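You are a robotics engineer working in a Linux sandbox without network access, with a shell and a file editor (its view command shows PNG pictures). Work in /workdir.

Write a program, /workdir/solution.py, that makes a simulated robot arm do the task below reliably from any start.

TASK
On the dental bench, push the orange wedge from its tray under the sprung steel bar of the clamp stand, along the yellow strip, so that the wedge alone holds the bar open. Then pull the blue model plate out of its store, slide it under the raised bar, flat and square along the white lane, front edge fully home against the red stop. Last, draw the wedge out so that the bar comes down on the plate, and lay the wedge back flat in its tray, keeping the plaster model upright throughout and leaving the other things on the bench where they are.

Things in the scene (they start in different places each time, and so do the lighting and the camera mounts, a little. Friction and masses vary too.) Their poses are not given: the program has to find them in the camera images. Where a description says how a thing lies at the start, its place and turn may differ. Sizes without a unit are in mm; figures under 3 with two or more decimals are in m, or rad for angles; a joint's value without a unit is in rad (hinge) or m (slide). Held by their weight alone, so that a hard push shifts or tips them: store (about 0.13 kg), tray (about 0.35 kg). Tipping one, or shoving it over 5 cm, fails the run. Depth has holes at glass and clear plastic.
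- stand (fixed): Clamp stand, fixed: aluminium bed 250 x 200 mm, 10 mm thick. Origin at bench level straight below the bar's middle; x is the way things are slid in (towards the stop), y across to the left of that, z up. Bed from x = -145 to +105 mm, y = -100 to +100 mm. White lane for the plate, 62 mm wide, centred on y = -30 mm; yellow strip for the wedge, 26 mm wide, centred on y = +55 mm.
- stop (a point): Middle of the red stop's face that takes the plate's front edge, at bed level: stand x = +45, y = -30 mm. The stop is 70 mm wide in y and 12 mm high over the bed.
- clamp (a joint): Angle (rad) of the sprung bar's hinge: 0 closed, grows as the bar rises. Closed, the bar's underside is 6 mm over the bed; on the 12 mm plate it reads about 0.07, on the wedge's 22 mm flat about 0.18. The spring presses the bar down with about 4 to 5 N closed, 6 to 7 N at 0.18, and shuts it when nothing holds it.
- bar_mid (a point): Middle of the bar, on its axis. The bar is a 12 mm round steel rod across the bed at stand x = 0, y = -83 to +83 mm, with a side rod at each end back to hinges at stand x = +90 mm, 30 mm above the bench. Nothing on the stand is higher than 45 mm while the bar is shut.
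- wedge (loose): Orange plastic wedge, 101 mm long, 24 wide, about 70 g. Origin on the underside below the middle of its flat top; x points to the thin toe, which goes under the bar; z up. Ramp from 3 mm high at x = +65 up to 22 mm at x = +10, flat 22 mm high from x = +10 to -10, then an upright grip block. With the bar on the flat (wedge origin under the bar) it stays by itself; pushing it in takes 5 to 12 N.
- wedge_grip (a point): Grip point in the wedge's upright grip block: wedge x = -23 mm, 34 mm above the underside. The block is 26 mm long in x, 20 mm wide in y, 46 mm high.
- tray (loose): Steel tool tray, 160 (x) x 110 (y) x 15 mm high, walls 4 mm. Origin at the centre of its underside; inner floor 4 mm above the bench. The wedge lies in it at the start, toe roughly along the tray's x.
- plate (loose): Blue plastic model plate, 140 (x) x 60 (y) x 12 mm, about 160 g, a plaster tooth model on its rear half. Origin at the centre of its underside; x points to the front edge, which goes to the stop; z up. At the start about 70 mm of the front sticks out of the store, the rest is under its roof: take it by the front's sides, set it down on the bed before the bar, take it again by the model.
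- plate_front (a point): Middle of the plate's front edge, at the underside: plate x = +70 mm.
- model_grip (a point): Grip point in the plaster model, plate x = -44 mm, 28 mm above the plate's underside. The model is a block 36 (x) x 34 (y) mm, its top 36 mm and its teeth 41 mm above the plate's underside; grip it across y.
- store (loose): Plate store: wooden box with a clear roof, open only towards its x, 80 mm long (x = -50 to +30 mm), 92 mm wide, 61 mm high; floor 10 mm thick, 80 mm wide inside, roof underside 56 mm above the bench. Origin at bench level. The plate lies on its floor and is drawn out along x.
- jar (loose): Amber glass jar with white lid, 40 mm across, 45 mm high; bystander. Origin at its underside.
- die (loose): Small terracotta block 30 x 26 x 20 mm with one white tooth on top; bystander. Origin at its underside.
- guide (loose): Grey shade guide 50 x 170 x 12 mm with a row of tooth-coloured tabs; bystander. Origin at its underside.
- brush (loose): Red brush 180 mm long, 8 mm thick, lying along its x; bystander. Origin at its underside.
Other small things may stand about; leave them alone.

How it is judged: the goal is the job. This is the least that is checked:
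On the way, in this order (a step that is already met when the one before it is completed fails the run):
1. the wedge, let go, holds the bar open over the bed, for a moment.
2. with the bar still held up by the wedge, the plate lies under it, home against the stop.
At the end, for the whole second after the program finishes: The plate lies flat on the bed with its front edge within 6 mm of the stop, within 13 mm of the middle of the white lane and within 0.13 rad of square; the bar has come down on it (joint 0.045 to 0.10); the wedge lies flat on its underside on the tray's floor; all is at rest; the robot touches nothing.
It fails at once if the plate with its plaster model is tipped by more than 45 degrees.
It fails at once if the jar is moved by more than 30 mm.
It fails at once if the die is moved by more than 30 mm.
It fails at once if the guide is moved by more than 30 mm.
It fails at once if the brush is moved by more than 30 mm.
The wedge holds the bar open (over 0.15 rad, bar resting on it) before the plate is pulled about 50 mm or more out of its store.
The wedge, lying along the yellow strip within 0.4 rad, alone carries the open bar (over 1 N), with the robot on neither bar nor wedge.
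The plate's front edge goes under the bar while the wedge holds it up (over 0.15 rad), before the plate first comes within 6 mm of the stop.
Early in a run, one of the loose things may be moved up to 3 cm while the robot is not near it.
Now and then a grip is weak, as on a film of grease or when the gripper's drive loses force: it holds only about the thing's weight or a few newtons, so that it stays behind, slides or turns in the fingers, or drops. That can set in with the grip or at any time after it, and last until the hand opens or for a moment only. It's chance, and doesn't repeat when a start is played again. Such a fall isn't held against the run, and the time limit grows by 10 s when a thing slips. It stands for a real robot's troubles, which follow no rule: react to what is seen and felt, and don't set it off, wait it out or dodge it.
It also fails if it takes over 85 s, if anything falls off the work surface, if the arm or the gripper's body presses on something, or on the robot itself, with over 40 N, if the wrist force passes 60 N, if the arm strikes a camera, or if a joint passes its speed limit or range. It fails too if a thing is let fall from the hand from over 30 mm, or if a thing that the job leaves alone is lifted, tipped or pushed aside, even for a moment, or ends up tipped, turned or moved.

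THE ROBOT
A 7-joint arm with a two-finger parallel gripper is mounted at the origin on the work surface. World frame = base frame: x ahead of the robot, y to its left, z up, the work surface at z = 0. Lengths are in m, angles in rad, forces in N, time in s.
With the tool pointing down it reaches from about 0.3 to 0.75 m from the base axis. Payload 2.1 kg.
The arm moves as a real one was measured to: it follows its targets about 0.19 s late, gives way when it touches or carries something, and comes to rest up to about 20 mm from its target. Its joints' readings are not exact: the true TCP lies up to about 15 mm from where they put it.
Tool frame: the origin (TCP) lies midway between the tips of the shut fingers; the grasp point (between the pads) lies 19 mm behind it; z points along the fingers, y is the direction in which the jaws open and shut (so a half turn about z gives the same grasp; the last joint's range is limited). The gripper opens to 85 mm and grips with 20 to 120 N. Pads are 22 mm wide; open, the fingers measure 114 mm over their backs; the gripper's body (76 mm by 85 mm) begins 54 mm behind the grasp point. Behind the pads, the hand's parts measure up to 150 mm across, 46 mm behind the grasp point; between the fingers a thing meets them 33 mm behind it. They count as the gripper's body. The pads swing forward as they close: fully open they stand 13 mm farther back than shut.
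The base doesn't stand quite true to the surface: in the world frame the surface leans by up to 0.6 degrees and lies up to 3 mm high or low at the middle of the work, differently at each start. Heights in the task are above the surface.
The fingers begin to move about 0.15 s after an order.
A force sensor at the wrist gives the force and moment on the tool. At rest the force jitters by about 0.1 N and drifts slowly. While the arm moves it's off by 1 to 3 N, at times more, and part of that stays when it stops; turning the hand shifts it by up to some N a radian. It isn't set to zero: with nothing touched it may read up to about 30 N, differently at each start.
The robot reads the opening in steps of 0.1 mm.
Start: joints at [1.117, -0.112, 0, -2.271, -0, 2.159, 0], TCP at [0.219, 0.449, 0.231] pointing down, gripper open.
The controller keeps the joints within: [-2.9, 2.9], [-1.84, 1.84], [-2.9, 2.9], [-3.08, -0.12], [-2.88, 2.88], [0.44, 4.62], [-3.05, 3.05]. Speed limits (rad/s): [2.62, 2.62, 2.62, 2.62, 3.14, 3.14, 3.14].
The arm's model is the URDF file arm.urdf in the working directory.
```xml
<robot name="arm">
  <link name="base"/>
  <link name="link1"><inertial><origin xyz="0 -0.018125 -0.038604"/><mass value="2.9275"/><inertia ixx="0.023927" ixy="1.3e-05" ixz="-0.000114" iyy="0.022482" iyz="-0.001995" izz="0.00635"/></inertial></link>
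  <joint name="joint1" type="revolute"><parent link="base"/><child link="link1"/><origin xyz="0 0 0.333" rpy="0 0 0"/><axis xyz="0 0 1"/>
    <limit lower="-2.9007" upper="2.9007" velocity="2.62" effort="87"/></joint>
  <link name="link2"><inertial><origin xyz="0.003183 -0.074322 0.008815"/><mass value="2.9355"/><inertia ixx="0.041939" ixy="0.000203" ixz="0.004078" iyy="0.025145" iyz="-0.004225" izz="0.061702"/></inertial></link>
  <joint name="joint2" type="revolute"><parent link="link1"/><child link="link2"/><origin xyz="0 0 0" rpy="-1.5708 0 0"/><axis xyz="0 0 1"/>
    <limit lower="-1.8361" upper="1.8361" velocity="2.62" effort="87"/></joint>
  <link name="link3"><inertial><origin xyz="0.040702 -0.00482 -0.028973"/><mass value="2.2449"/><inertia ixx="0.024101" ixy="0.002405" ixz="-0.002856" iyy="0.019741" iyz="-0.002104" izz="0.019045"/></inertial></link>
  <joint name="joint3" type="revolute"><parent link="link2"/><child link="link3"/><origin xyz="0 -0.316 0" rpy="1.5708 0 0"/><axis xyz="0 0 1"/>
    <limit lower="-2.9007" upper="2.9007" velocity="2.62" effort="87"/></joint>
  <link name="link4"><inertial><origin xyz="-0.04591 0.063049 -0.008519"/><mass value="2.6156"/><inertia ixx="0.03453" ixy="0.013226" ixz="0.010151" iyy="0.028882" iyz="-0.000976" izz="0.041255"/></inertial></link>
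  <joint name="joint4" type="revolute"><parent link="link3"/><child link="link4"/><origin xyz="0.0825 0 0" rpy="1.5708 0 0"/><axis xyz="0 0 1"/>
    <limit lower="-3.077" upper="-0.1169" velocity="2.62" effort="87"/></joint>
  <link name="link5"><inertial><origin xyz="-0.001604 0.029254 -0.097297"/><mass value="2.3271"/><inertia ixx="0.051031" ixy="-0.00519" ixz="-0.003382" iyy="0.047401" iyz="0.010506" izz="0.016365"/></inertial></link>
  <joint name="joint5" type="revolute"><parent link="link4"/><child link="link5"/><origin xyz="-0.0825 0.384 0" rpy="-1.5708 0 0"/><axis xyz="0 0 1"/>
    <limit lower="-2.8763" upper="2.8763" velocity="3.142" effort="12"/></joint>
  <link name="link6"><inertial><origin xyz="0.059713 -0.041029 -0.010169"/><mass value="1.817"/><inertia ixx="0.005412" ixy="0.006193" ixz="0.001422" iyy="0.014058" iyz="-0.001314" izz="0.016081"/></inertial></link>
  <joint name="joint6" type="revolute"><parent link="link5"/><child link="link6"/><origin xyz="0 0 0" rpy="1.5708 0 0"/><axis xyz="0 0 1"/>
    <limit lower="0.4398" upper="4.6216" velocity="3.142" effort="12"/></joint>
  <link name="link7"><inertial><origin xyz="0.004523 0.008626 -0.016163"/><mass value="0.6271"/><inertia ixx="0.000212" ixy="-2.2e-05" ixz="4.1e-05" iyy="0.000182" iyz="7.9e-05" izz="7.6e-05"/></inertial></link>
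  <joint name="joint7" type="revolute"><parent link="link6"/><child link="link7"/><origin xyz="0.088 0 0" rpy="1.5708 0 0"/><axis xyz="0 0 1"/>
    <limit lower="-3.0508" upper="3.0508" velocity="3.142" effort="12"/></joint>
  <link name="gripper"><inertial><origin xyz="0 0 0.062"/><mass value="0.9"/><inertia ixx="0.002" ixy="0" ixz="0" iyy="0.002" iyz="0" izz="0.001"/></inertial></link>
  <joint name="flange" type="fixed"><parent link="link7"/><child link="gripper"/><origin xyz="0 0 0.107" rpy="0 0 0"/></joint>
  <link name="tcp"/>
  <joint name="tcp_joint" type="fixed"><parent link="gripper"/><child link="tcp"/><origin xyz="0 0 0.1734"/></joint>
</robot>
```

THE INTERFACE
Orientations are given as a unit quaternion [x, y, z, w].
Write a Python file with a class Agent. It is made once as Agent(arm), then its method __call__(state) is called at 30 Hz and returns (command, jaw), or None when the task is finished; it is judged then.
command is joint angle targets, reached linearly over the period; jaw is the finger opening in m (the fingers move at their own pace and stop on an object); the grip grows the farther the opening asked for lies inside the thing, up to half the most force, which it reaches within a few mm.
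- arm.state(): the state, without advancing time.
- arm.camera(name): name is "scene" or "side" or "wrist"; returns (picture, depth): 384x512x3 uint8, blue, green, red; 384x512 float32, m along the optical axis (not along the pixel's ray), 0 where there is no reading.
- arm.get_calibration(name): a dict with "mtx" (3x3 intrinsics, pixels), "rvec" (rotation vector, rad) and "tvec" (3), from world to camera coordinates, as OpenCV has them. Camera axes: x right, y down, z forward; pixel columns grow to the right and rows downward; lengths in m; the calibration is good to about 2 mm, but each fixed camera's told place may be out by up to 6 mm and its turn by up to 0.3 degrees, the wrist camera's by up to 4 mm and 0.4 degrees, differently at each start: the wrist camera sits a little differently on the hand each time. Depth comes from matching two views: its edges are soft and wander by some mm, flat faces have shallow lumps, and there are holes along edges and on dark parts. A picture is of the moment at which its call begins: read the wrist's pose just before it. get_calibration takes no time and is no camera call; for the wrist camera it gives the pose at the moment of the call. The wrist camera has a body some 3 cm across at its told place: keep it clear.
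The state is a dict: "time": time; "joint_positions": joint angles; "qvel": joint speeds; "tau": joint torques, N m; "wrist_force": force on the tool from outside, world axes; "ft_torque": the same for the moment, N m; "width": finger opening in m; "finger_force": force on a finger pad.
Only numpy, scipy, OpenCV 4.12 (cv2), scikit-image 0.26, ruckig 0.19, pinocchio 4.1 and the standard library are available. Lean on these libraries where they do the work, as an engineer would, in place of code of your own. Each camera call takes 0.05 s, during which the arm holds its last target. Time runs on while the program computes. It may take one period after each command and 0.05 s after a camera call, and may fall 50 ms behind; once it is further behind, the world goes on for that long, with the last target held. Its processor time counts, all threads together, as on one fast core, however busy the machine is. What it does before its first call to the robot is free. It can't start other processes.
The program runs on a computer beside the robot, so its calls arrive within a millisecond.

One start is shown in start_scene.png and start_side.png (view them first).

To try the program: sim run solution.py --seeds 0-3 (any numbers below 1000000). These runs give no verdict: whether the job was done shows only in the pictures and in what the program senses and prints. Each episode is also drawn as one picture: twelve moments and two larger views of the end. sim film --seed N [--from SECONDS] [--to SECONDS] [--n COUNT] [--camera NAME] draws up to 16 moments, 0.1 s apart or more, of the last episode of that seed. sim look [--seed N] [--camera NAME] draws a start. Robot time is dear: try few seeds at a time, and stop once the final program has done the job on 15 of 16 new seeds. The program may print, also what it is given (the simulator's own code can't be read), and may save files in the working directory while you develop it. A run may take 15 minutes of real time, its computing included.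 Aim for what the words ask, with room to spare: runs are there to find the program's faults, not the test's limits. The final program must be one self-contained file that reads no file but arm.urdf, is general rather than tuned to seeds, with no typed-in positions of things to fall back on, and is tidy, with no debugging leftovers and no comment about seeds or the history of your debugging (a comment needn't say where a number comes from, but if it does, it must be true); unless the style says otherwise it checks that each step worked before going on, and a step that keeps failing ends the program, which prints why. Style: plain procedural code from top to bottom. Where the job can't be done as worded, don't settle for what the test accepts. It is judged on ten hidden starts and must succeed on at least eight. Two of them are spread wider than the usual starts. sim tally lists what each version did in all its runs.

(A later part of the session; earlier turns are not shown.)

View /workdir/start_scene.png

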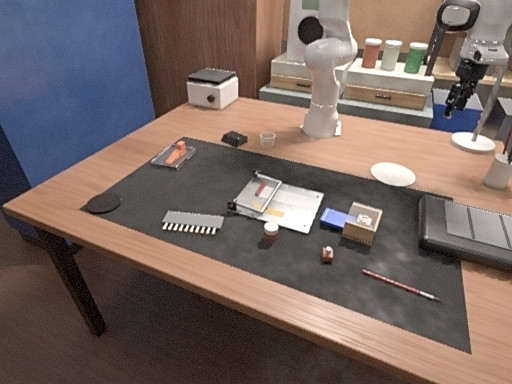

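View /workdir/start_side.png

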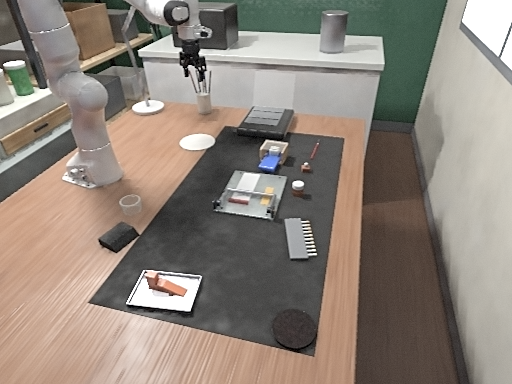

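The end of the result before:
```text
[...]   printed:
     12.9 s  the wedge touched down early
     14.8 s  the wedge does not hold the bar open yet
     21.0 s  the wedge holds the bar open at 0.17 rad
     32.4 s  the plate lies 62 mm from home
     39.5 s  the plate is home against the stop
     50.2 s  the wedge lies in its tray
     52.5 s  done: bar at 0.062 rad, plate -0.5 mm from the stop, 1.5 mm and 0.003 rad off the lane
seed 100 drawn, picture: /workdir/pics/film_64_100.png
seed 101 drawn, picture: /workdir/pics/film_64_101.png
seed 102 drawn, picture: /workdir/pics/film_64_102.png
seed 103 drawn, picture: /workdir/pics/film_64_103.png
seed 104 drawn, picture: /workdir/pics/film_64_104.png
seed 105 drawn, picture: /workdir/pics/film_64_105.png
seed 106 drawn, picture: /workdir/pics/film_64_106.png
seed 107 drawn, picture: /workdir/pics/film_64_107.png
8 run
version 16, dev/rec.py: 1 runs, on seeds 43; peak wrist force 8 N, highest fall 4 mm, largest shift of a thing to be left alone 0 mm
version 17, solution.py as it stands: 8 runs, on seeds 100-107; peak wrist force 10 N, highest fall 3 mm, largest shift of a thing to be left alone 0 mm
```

```bash
cd /workdir && sim run solution.py --seeds 108-115 2>&1 | tee log9.txt; sim tally | tail -1; python3 - <<'E'
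import cv2,glob,numpy as np
F=sorted(glob.glob('pics/film_*_1[01][0-9].png'),key=lambda f:f[-7:]);print(len(F))
for h in(0,1):
    I=[]
    for f in F[8*h:8*h+8]:
        im=cv2.imread(f)[675:];im=np.hstack([im[:,60:540],im[110:410,700:1060].repeat(3,0).repeat(3,1)[::2,::2]]);cv2.putText(im,f[-7:-4],(5,50),0,1,(0,255,255),2);I.append(im)
    cv2.imwrite('m%d.png'%(h+4),np.vstack([np.hstack(I[k:k+2]) for k in range(0,8,2)]))
E
```

View /workdir/m4.png

View /workdir/m5.png

```text
seed 108: ran (55.72 s, 1.27 s of it while the program computed)
  peaks (forces smoothed over 0.04 s; joint_speed as a share of its limit): {'wrist_N': 7.95, 'joint_speed': 0.6}
  printed:
     15.9 s  the wedge does not hold the bar open yet
     22.1 s  the wedge holds the bar open at 0.17 rad
     33.5 s  the plate lies 62 mm from home
     41.6 s  the plate is home against the stop
     52.1 s  the wedge lies in its tray
     54.2 s  done: bar at 0.062 rad, plate -0.1 mm from the stop, 1.2 mm and -0.000 rad off the lane
seed 109: ran (49.79 s, 0.82 s of it while the program computed)
  peaks (forces smoothed over 0.04 s; joint_speed as a share of its limit): {'wrist_N': 8.81, 'joint_speed': 0.61}
  printed:
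     16.2 s  the wedge holds the bar open at 0.17 rad
     27.3 s  the plate lies 62 mm from home
     35.3 s  the plate is home against the stop
     46.0 s  the wedge lies in its tray
     48.4 s  done: bar at 0.061 rad, plate 0.1 mm from the stop, 0.7 mm and -0.004 rad off the lane
seed 110: ran (57.68 s, 1.39 s of it while the program computed)
  peaks (forces smoothed over 0.04 s; joint_speed as a share of its limit): {'wrist_N': 7.82, 'joint_speed': 0.46}
  printed:
     18.4 s  the wedge holds the bar open at 0.17 rad
     25.4 s  the grip has slipped
     28.2 s  the plate lies 189 mm from home
     37.1 s  the plate is home against the stop
     40.3 s  the grip has given way
     42.0 s  the wedge is not in its tray yet
     53.5 s  the wedge lies in its tray
     56.2 s  done: bar at 0.065 rad, plate 0.3 mm from the stop, 0.1 mm and 0.002 rad off the lane
seed 111: ran (52.93 s, 1.22 s of it while the program computed)
  peaks (forces smoothed over 0.04 s; joint_speed as a share of its limit): {'wrist_N': 7.18, 'joint_speed': 0.61}
  printed:
     16.5 s  the wedge holds the bar open at 0.17 rad
     21.6 s  the plate caught on something, or the grip gave way
     23.1 s  the plate lies 261 mm from home
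     31.4 s  the plate lies 64 mm from home
     38.5 s  the plate is home against the stop
     49.1 s  the wedge lies in its tray
     51.5 s  done: bar at 0.061 rad, plate 0.3 mm from the stop, 1.6 mm and 0.008 rad off the lane
seed 112: ran (49.78 s, 0.72 s of it while the program computed)
  peaks (forces smoothed over 0.04 s; joint_speed as a share of its limit): {'wrist_N': 7.11, 'joint_speed': 0.6}
  printed:
     16.6 s  the wedge holds the bar open at 0.17 rad
     27.5 s  the plate lies 60 mm from home
     35.6 s  the plate is home against the stop
     46.1 s  the wedge lies in its tray
     48.4 s  done: bar at 0.062 rad, plate -1.0 mm from the stop, 0.7 mm and 0.003 rad off the lane
seed 113: ran (48.18 s, 0.71 s of it while the program computed)
  peaks (forces smoothed over 0.04 s; joint_speed as a share of its limit): {'wrist_N': 7.96, 'joint_speed': 0.6}
  printed:
     15.6 s  the wedge holds the bar open at 0.17 rad
     26.9 s  the plate lies 62 mm from home
     34.2 s  the plate is home against the stop
     44.5 s  the wedge lies in its tray
     46.7 s  done: bar at 0.062 rad, plate -0.0 mm from the stop, 0.1 mm and -0.006 rad off the lane
seed 114: ran (54.09 s, 1.18 s of it while the program computed)
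  peaks (forces smoothed over 0.04 s; joint_speed as a share of its limit): {'wrist_N': 7.05, 'joint_speed': 0.6}
  printed:
     16.6 s  the wedge holds the bar open at 0.17 rad
     23.1 s  the grip has slipped
     25.9 s  the plate lies 294 mm from home
     35.3 s  the plate is home against the stop
     38.5 s  the grip has given way
     40.3 s  the wedge is not in its tray yet
     50.3 s  the wedge lies in its tray
     52.6 s  done: bar at 0.061 rad, plate -0.2 mm from the stop, 0.7 mm and 0.004 rad off the lane
seed 115: ran (49.2 s, 0.77 s of it while the program computed)
  peaks (forces smoothed over 0.04 s; joint_speed as a share of its limit): {'wrist_N': 7.82, 'joint_speed': 0.61}
  printed:
     16.1 s  the wedge holds the bar open at 0.17 rad
     26.7 s  the plate lies 62 mm from home
     34.7 s  the plate is home against the stop
     45.5 s  the wedge lies in its tray
     47.8 s  done: bar at 0.063 rad, plate -0.1 mm from the stop, 0.2 mm and -0.006 rad off the lane
seed 108 drawn, picture: /workdir/pics/film_72_108.png
seed 109 drawn, picture: /workdir/pics/film_72_109.png
seed 110 drawn, picture: /workdir/pics/film_72_110.png
seed 111 drawn, picture: /workdir/pics/film_72_111.png
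seed 112 drawn, picture: /workdir/pics/film_72_112.png
seed 113 drawn, picture: /workdir/pics/film_72_113.png
seed 114 drawn, picture: /workdir/pics/film_72_114.png
seed 115 drawn, picture: /workdir/pics/film_72_115.png
8 run
version 17, solution.py as it stands: 16 runs, on seeds 100-115; peak wrist force 10 N, highest fall 3 mm, largest shift of a thing to be left alone 0 mm
16
```

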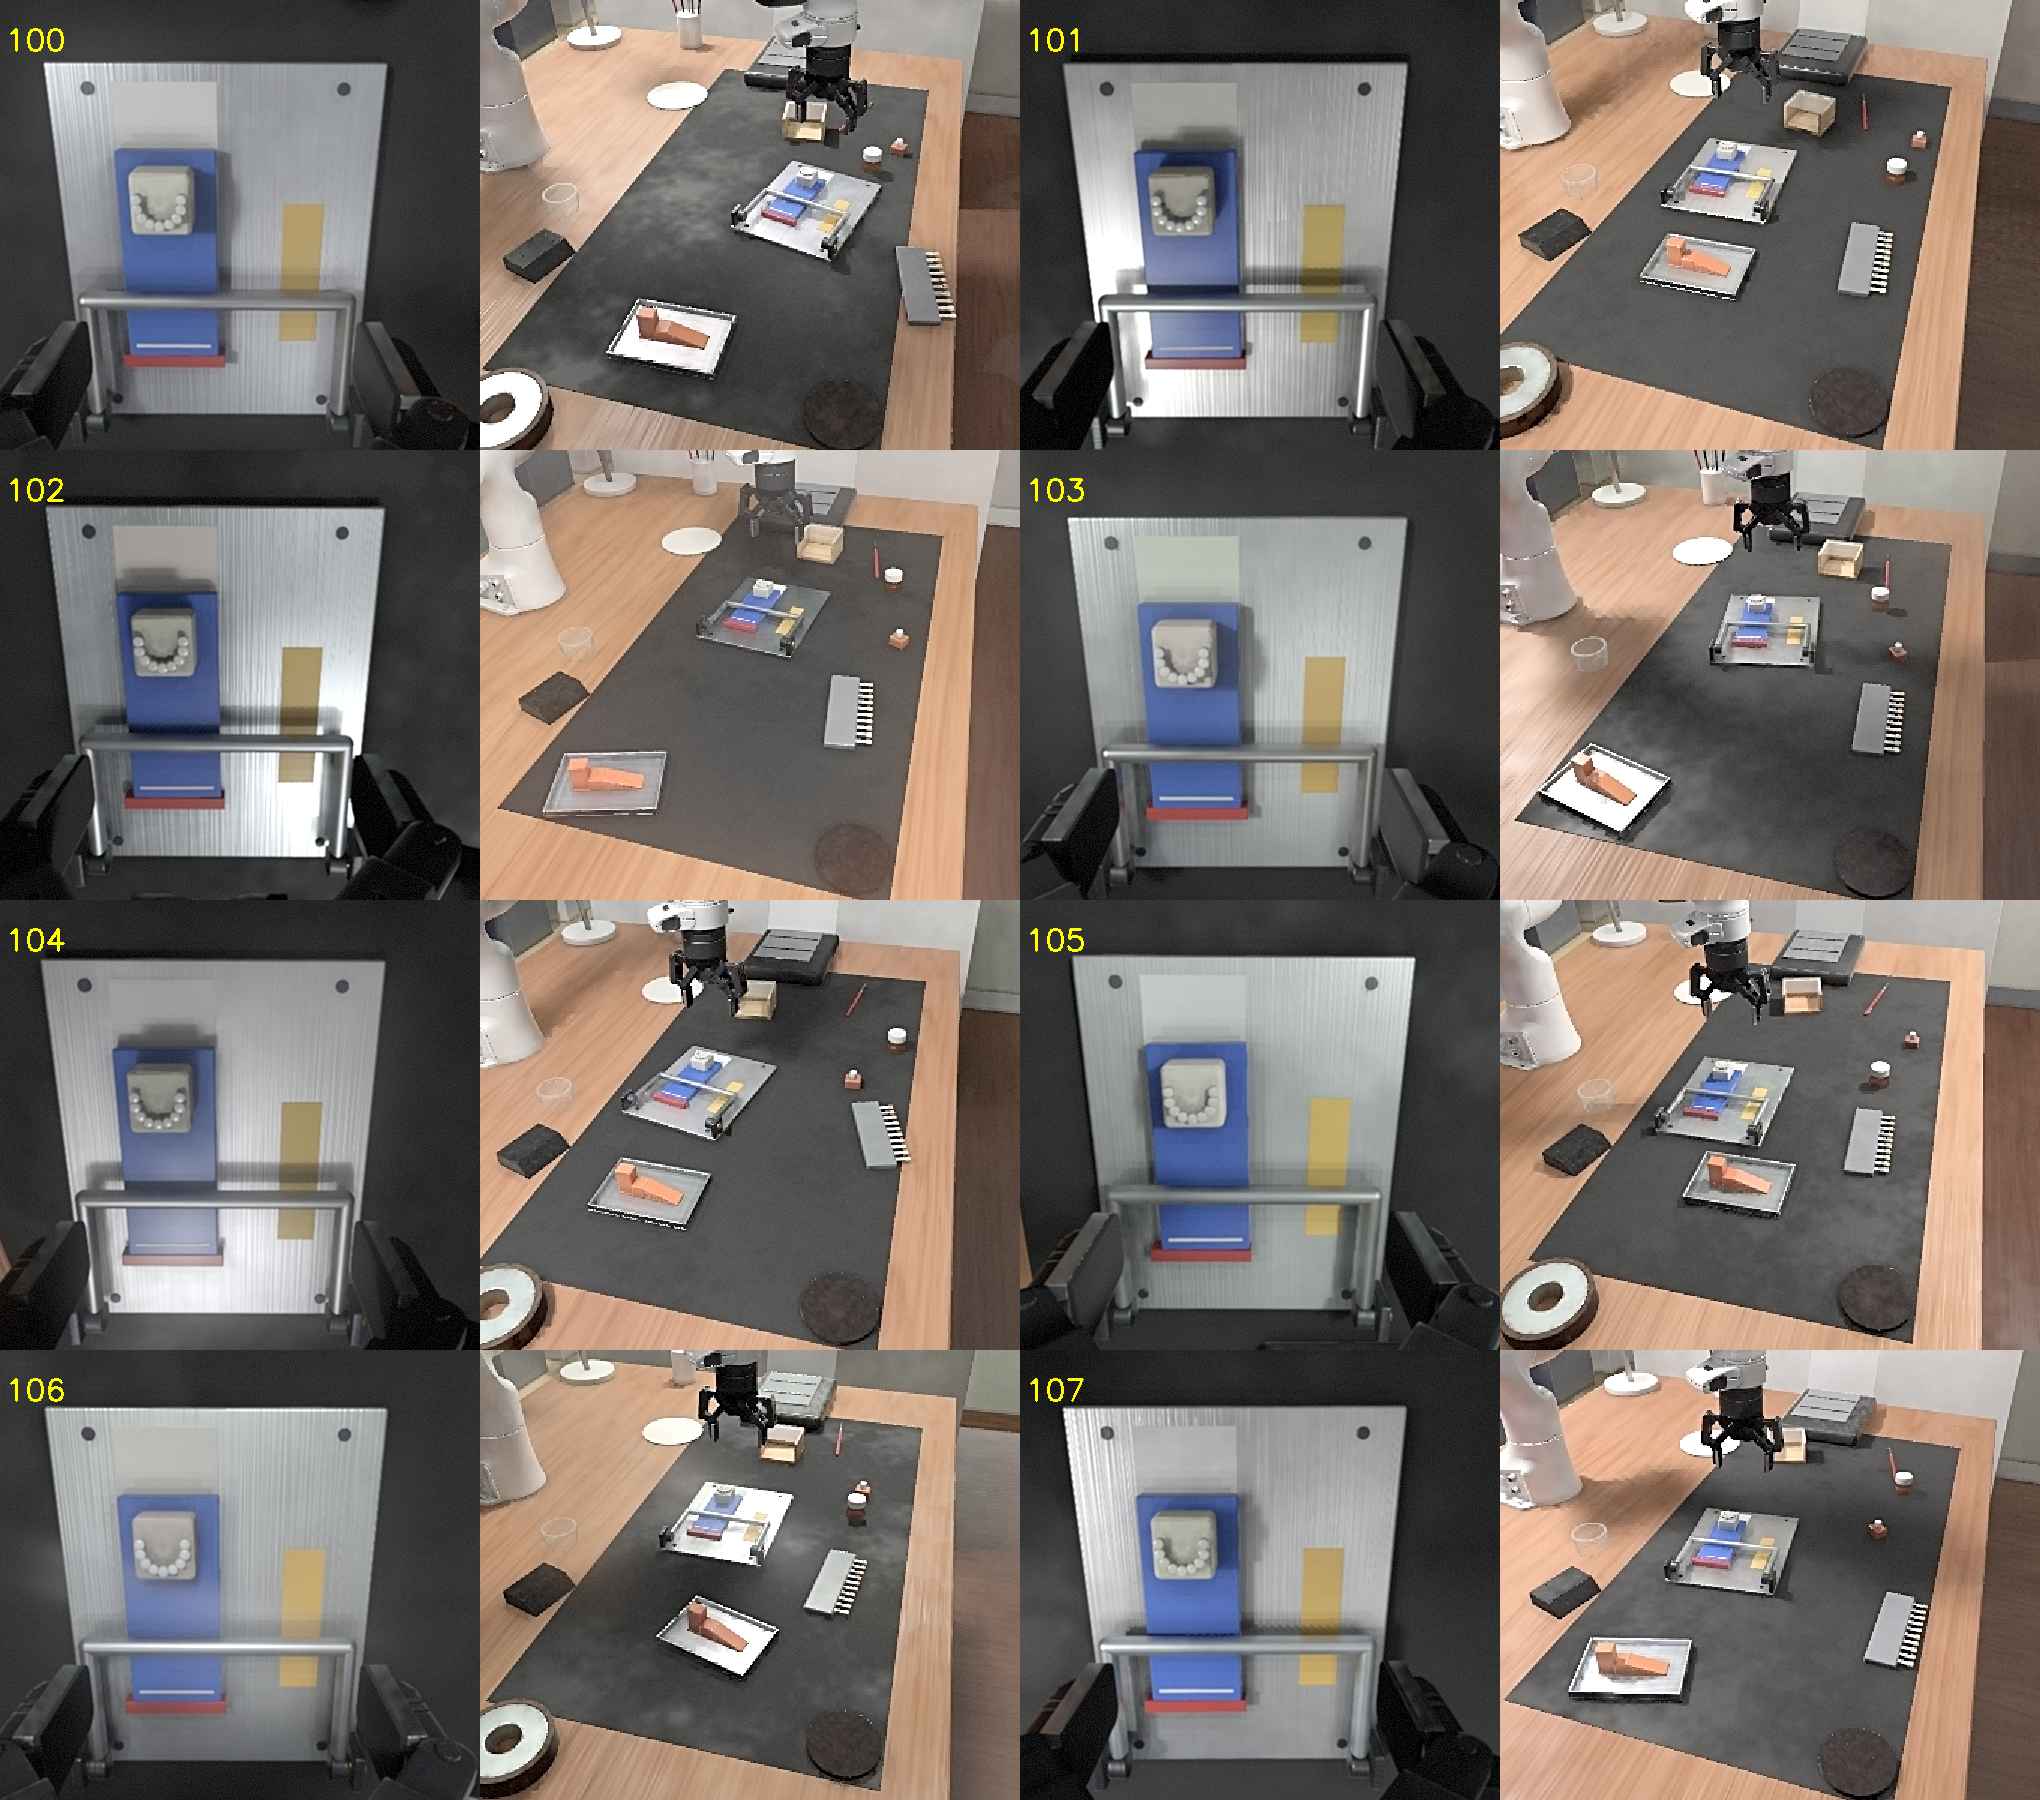

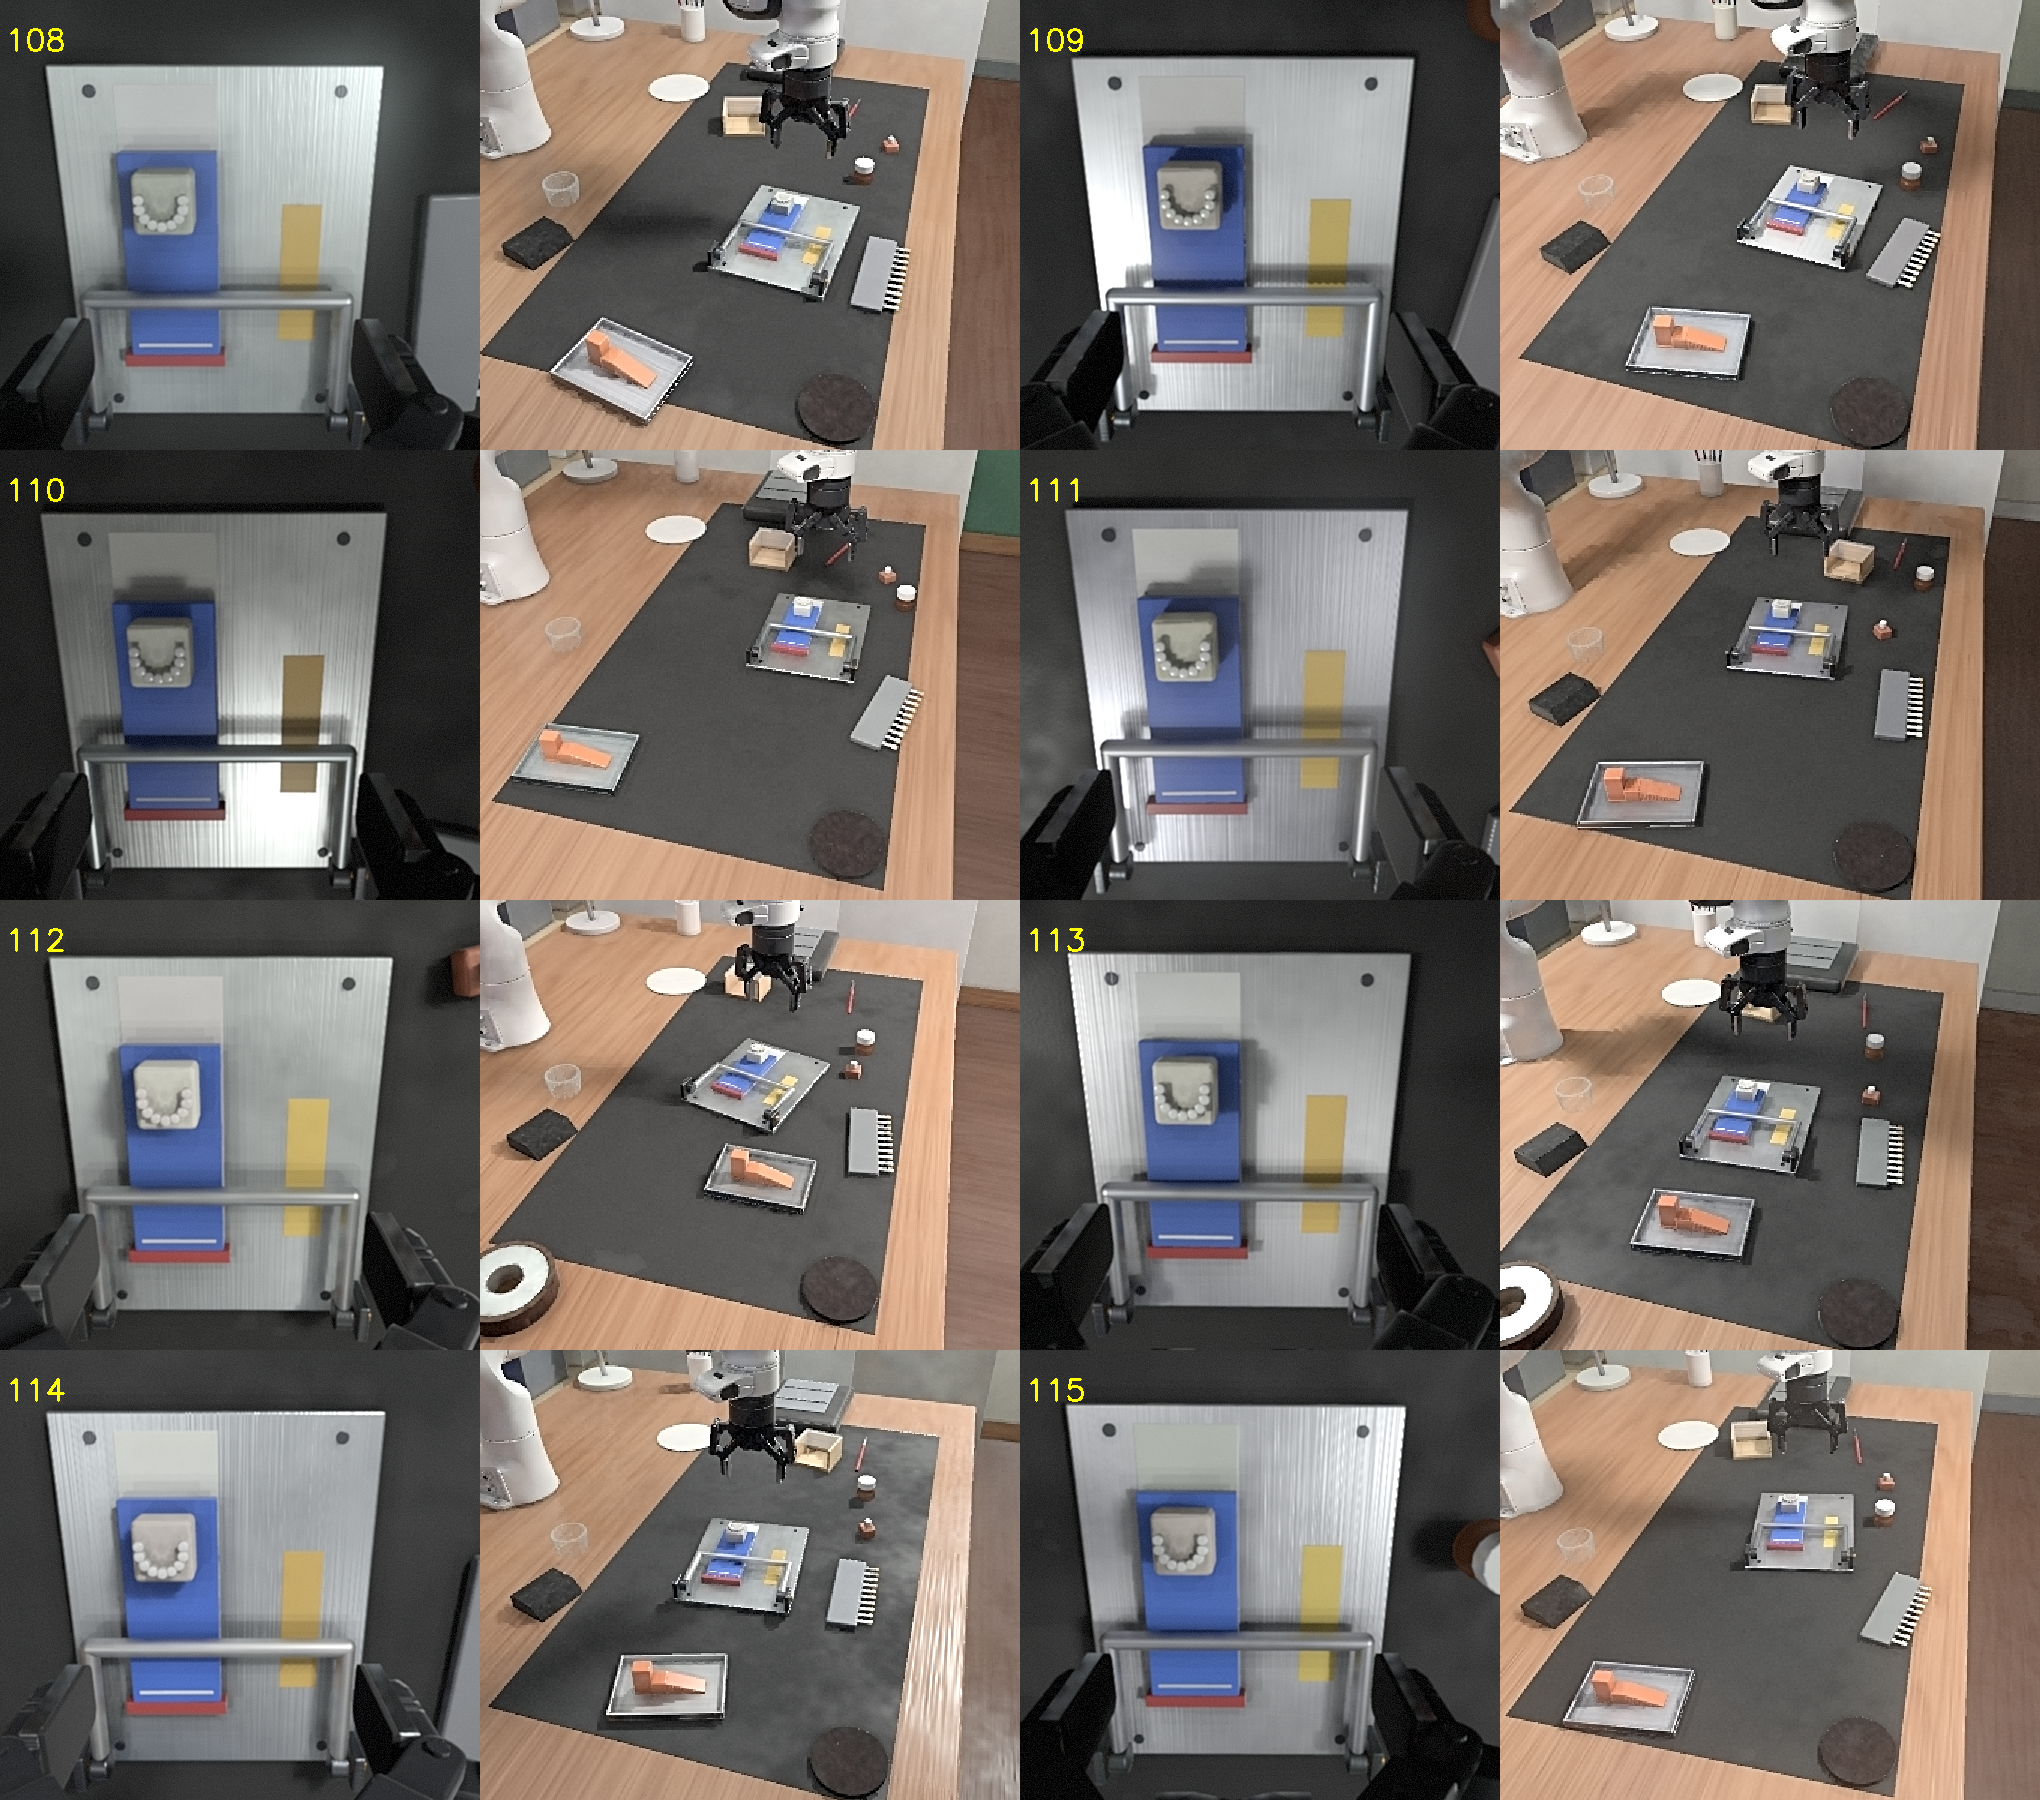

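```bash
cd /workdir && grep -nEi "seed|debug|todo|open\(|pickle|imwrite|print\(" solution.py; grep -n "#" solution.py | grep -v -- "------" | cut -c1-170; wc -l solution.py; sim tally | tail -5
```

```text
192:    print(f"{robot.state['time']:5.1f} s  {text}")
1065:def wedge_bar_open(wedge):
1183:    yield from wedge_bar_open(wedge)
33:# The arm acts as springs and dampers at the joints and at the flange, with dry friction.
42:# The controller limits how fast targets may change; the arm keeps up at these joint speeds.
44:FAST, BRISK, SLOW = 0.5, 0.2, 0.06  # m/s
46:CLEAR = 80 * MM  # with the finger tips this high, the hand and the wedge in it pass over everything
47:HIGH = 110 * MM  # the same for a hand that leans, or that turns before it is fully up
48:PAD_TOP = np.array([-11, 0, 51]) * MM  # camera-side top edge of the open pads, hand frame
150:# Colours as HSV ranges. From afar glare pales the wedge, and the dark rims of things pass for it.
155:# Places on the stand and in the tray.
162:# Where the hand goes, over each thing, for the wrist camera to see all of it.
167:# Grips: the hand's pose on the thing, the thing's width there, the opening to come in with, and,
168:# where slipping is checked by sight, patches of the thing that the wrist camera sees while it is held.
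175:PLATE_WEIGHT = 1.6  # N
176:STORE_ROOF = patch((-80, 0), (-46, 46), (61, 61))  # about the stored plate, with heights over the bench
178:# The height map covers all the arm can reach on the bench.
183:robot = SimpleNamespace()  # the arm's state, plan and calibration
184:scene = SimpleNamespace()  # poses of the stand, the tray, and the plate as it lay in the store
196:# robot.errors holds what calibration has found: joint offsets (7), the wrist
197:# camera's turn on the hand (3), and the bench's lean (2) and height (1).
271:    # A command takes effect a little over three periods after it is given.
342:        drift = 15 * np.linalg.norm(np.subtract(step.new_position, start)[3:])  # turning shifts the sensor's zero
481:        # Leave out the arm, and the stray readings along its outline.
573:        # Where the side face is in view, the step passes that level on the face, not at its top.
579:        inside = (run - np.minimum(np.minimum.accumulate(run, axis=1), 0)).argmax(1)  # end of the high stretch
588:        # The unknowns are x, y, yaw, and size, as the depth's scale can be out by about a percent.
621:    store = scene.stored * shift(-35)  # its wood can look orange
667:    broad = cv2.erode(solid.astype(np.uint8), np.ones((17, 17)))  # no part of a thin rim is broad
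669:    for gap in (4, 0):  # the bar may split the wedge in two; another orange thing may lie close by
698:            # The points must be on the side of the solid that faces the camera.
712:    # The stop is as high as the plate and would pass for more of it.
716:    # For the search, sort what is seen into below the plate's top, level with it, and above it.
898:    with suppress(Failure):  # if it cannot be made out now, the place stays as it was last seen
985:    return points[KDTree(points).query_ball_point(points, 7 * MM, return_length=True) > 7]  # strays are sparse
1092:    # Nose up, the front clears the stand's bed while the model stays below the roof.
1218 solution.py
version 13, dev/rec.py: 4 runs, on seeds 40-43; peak wrist force 19 N, highest fall 31 mm, largest shift of a thing to be left alone 23 mm
version 14, dev/rec.py: 1 runs, on seeds 41; peak wrist force 8 N, highest fall 0 mm, largest shift of a thing to be left alone 0 mm
version 15, dev/rec.py: 1 runs, on seeds 42; peak wrist force 7 N, highest fall 22 mm, largest shift of a thing to be left alone 0 mm
version 16, dev/rec.py: 1 runs, on seeds 43; peak wrist force 8 N, highest fall 4 mm, largest shift of a thing to be left alone 0 mm
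version 17, solution.py as it stands: 16 runs, on seeds 100-115; peak wrist force 10 N, highest fall 3 mm, largest shift of a thing to be left alone 0 mm
```

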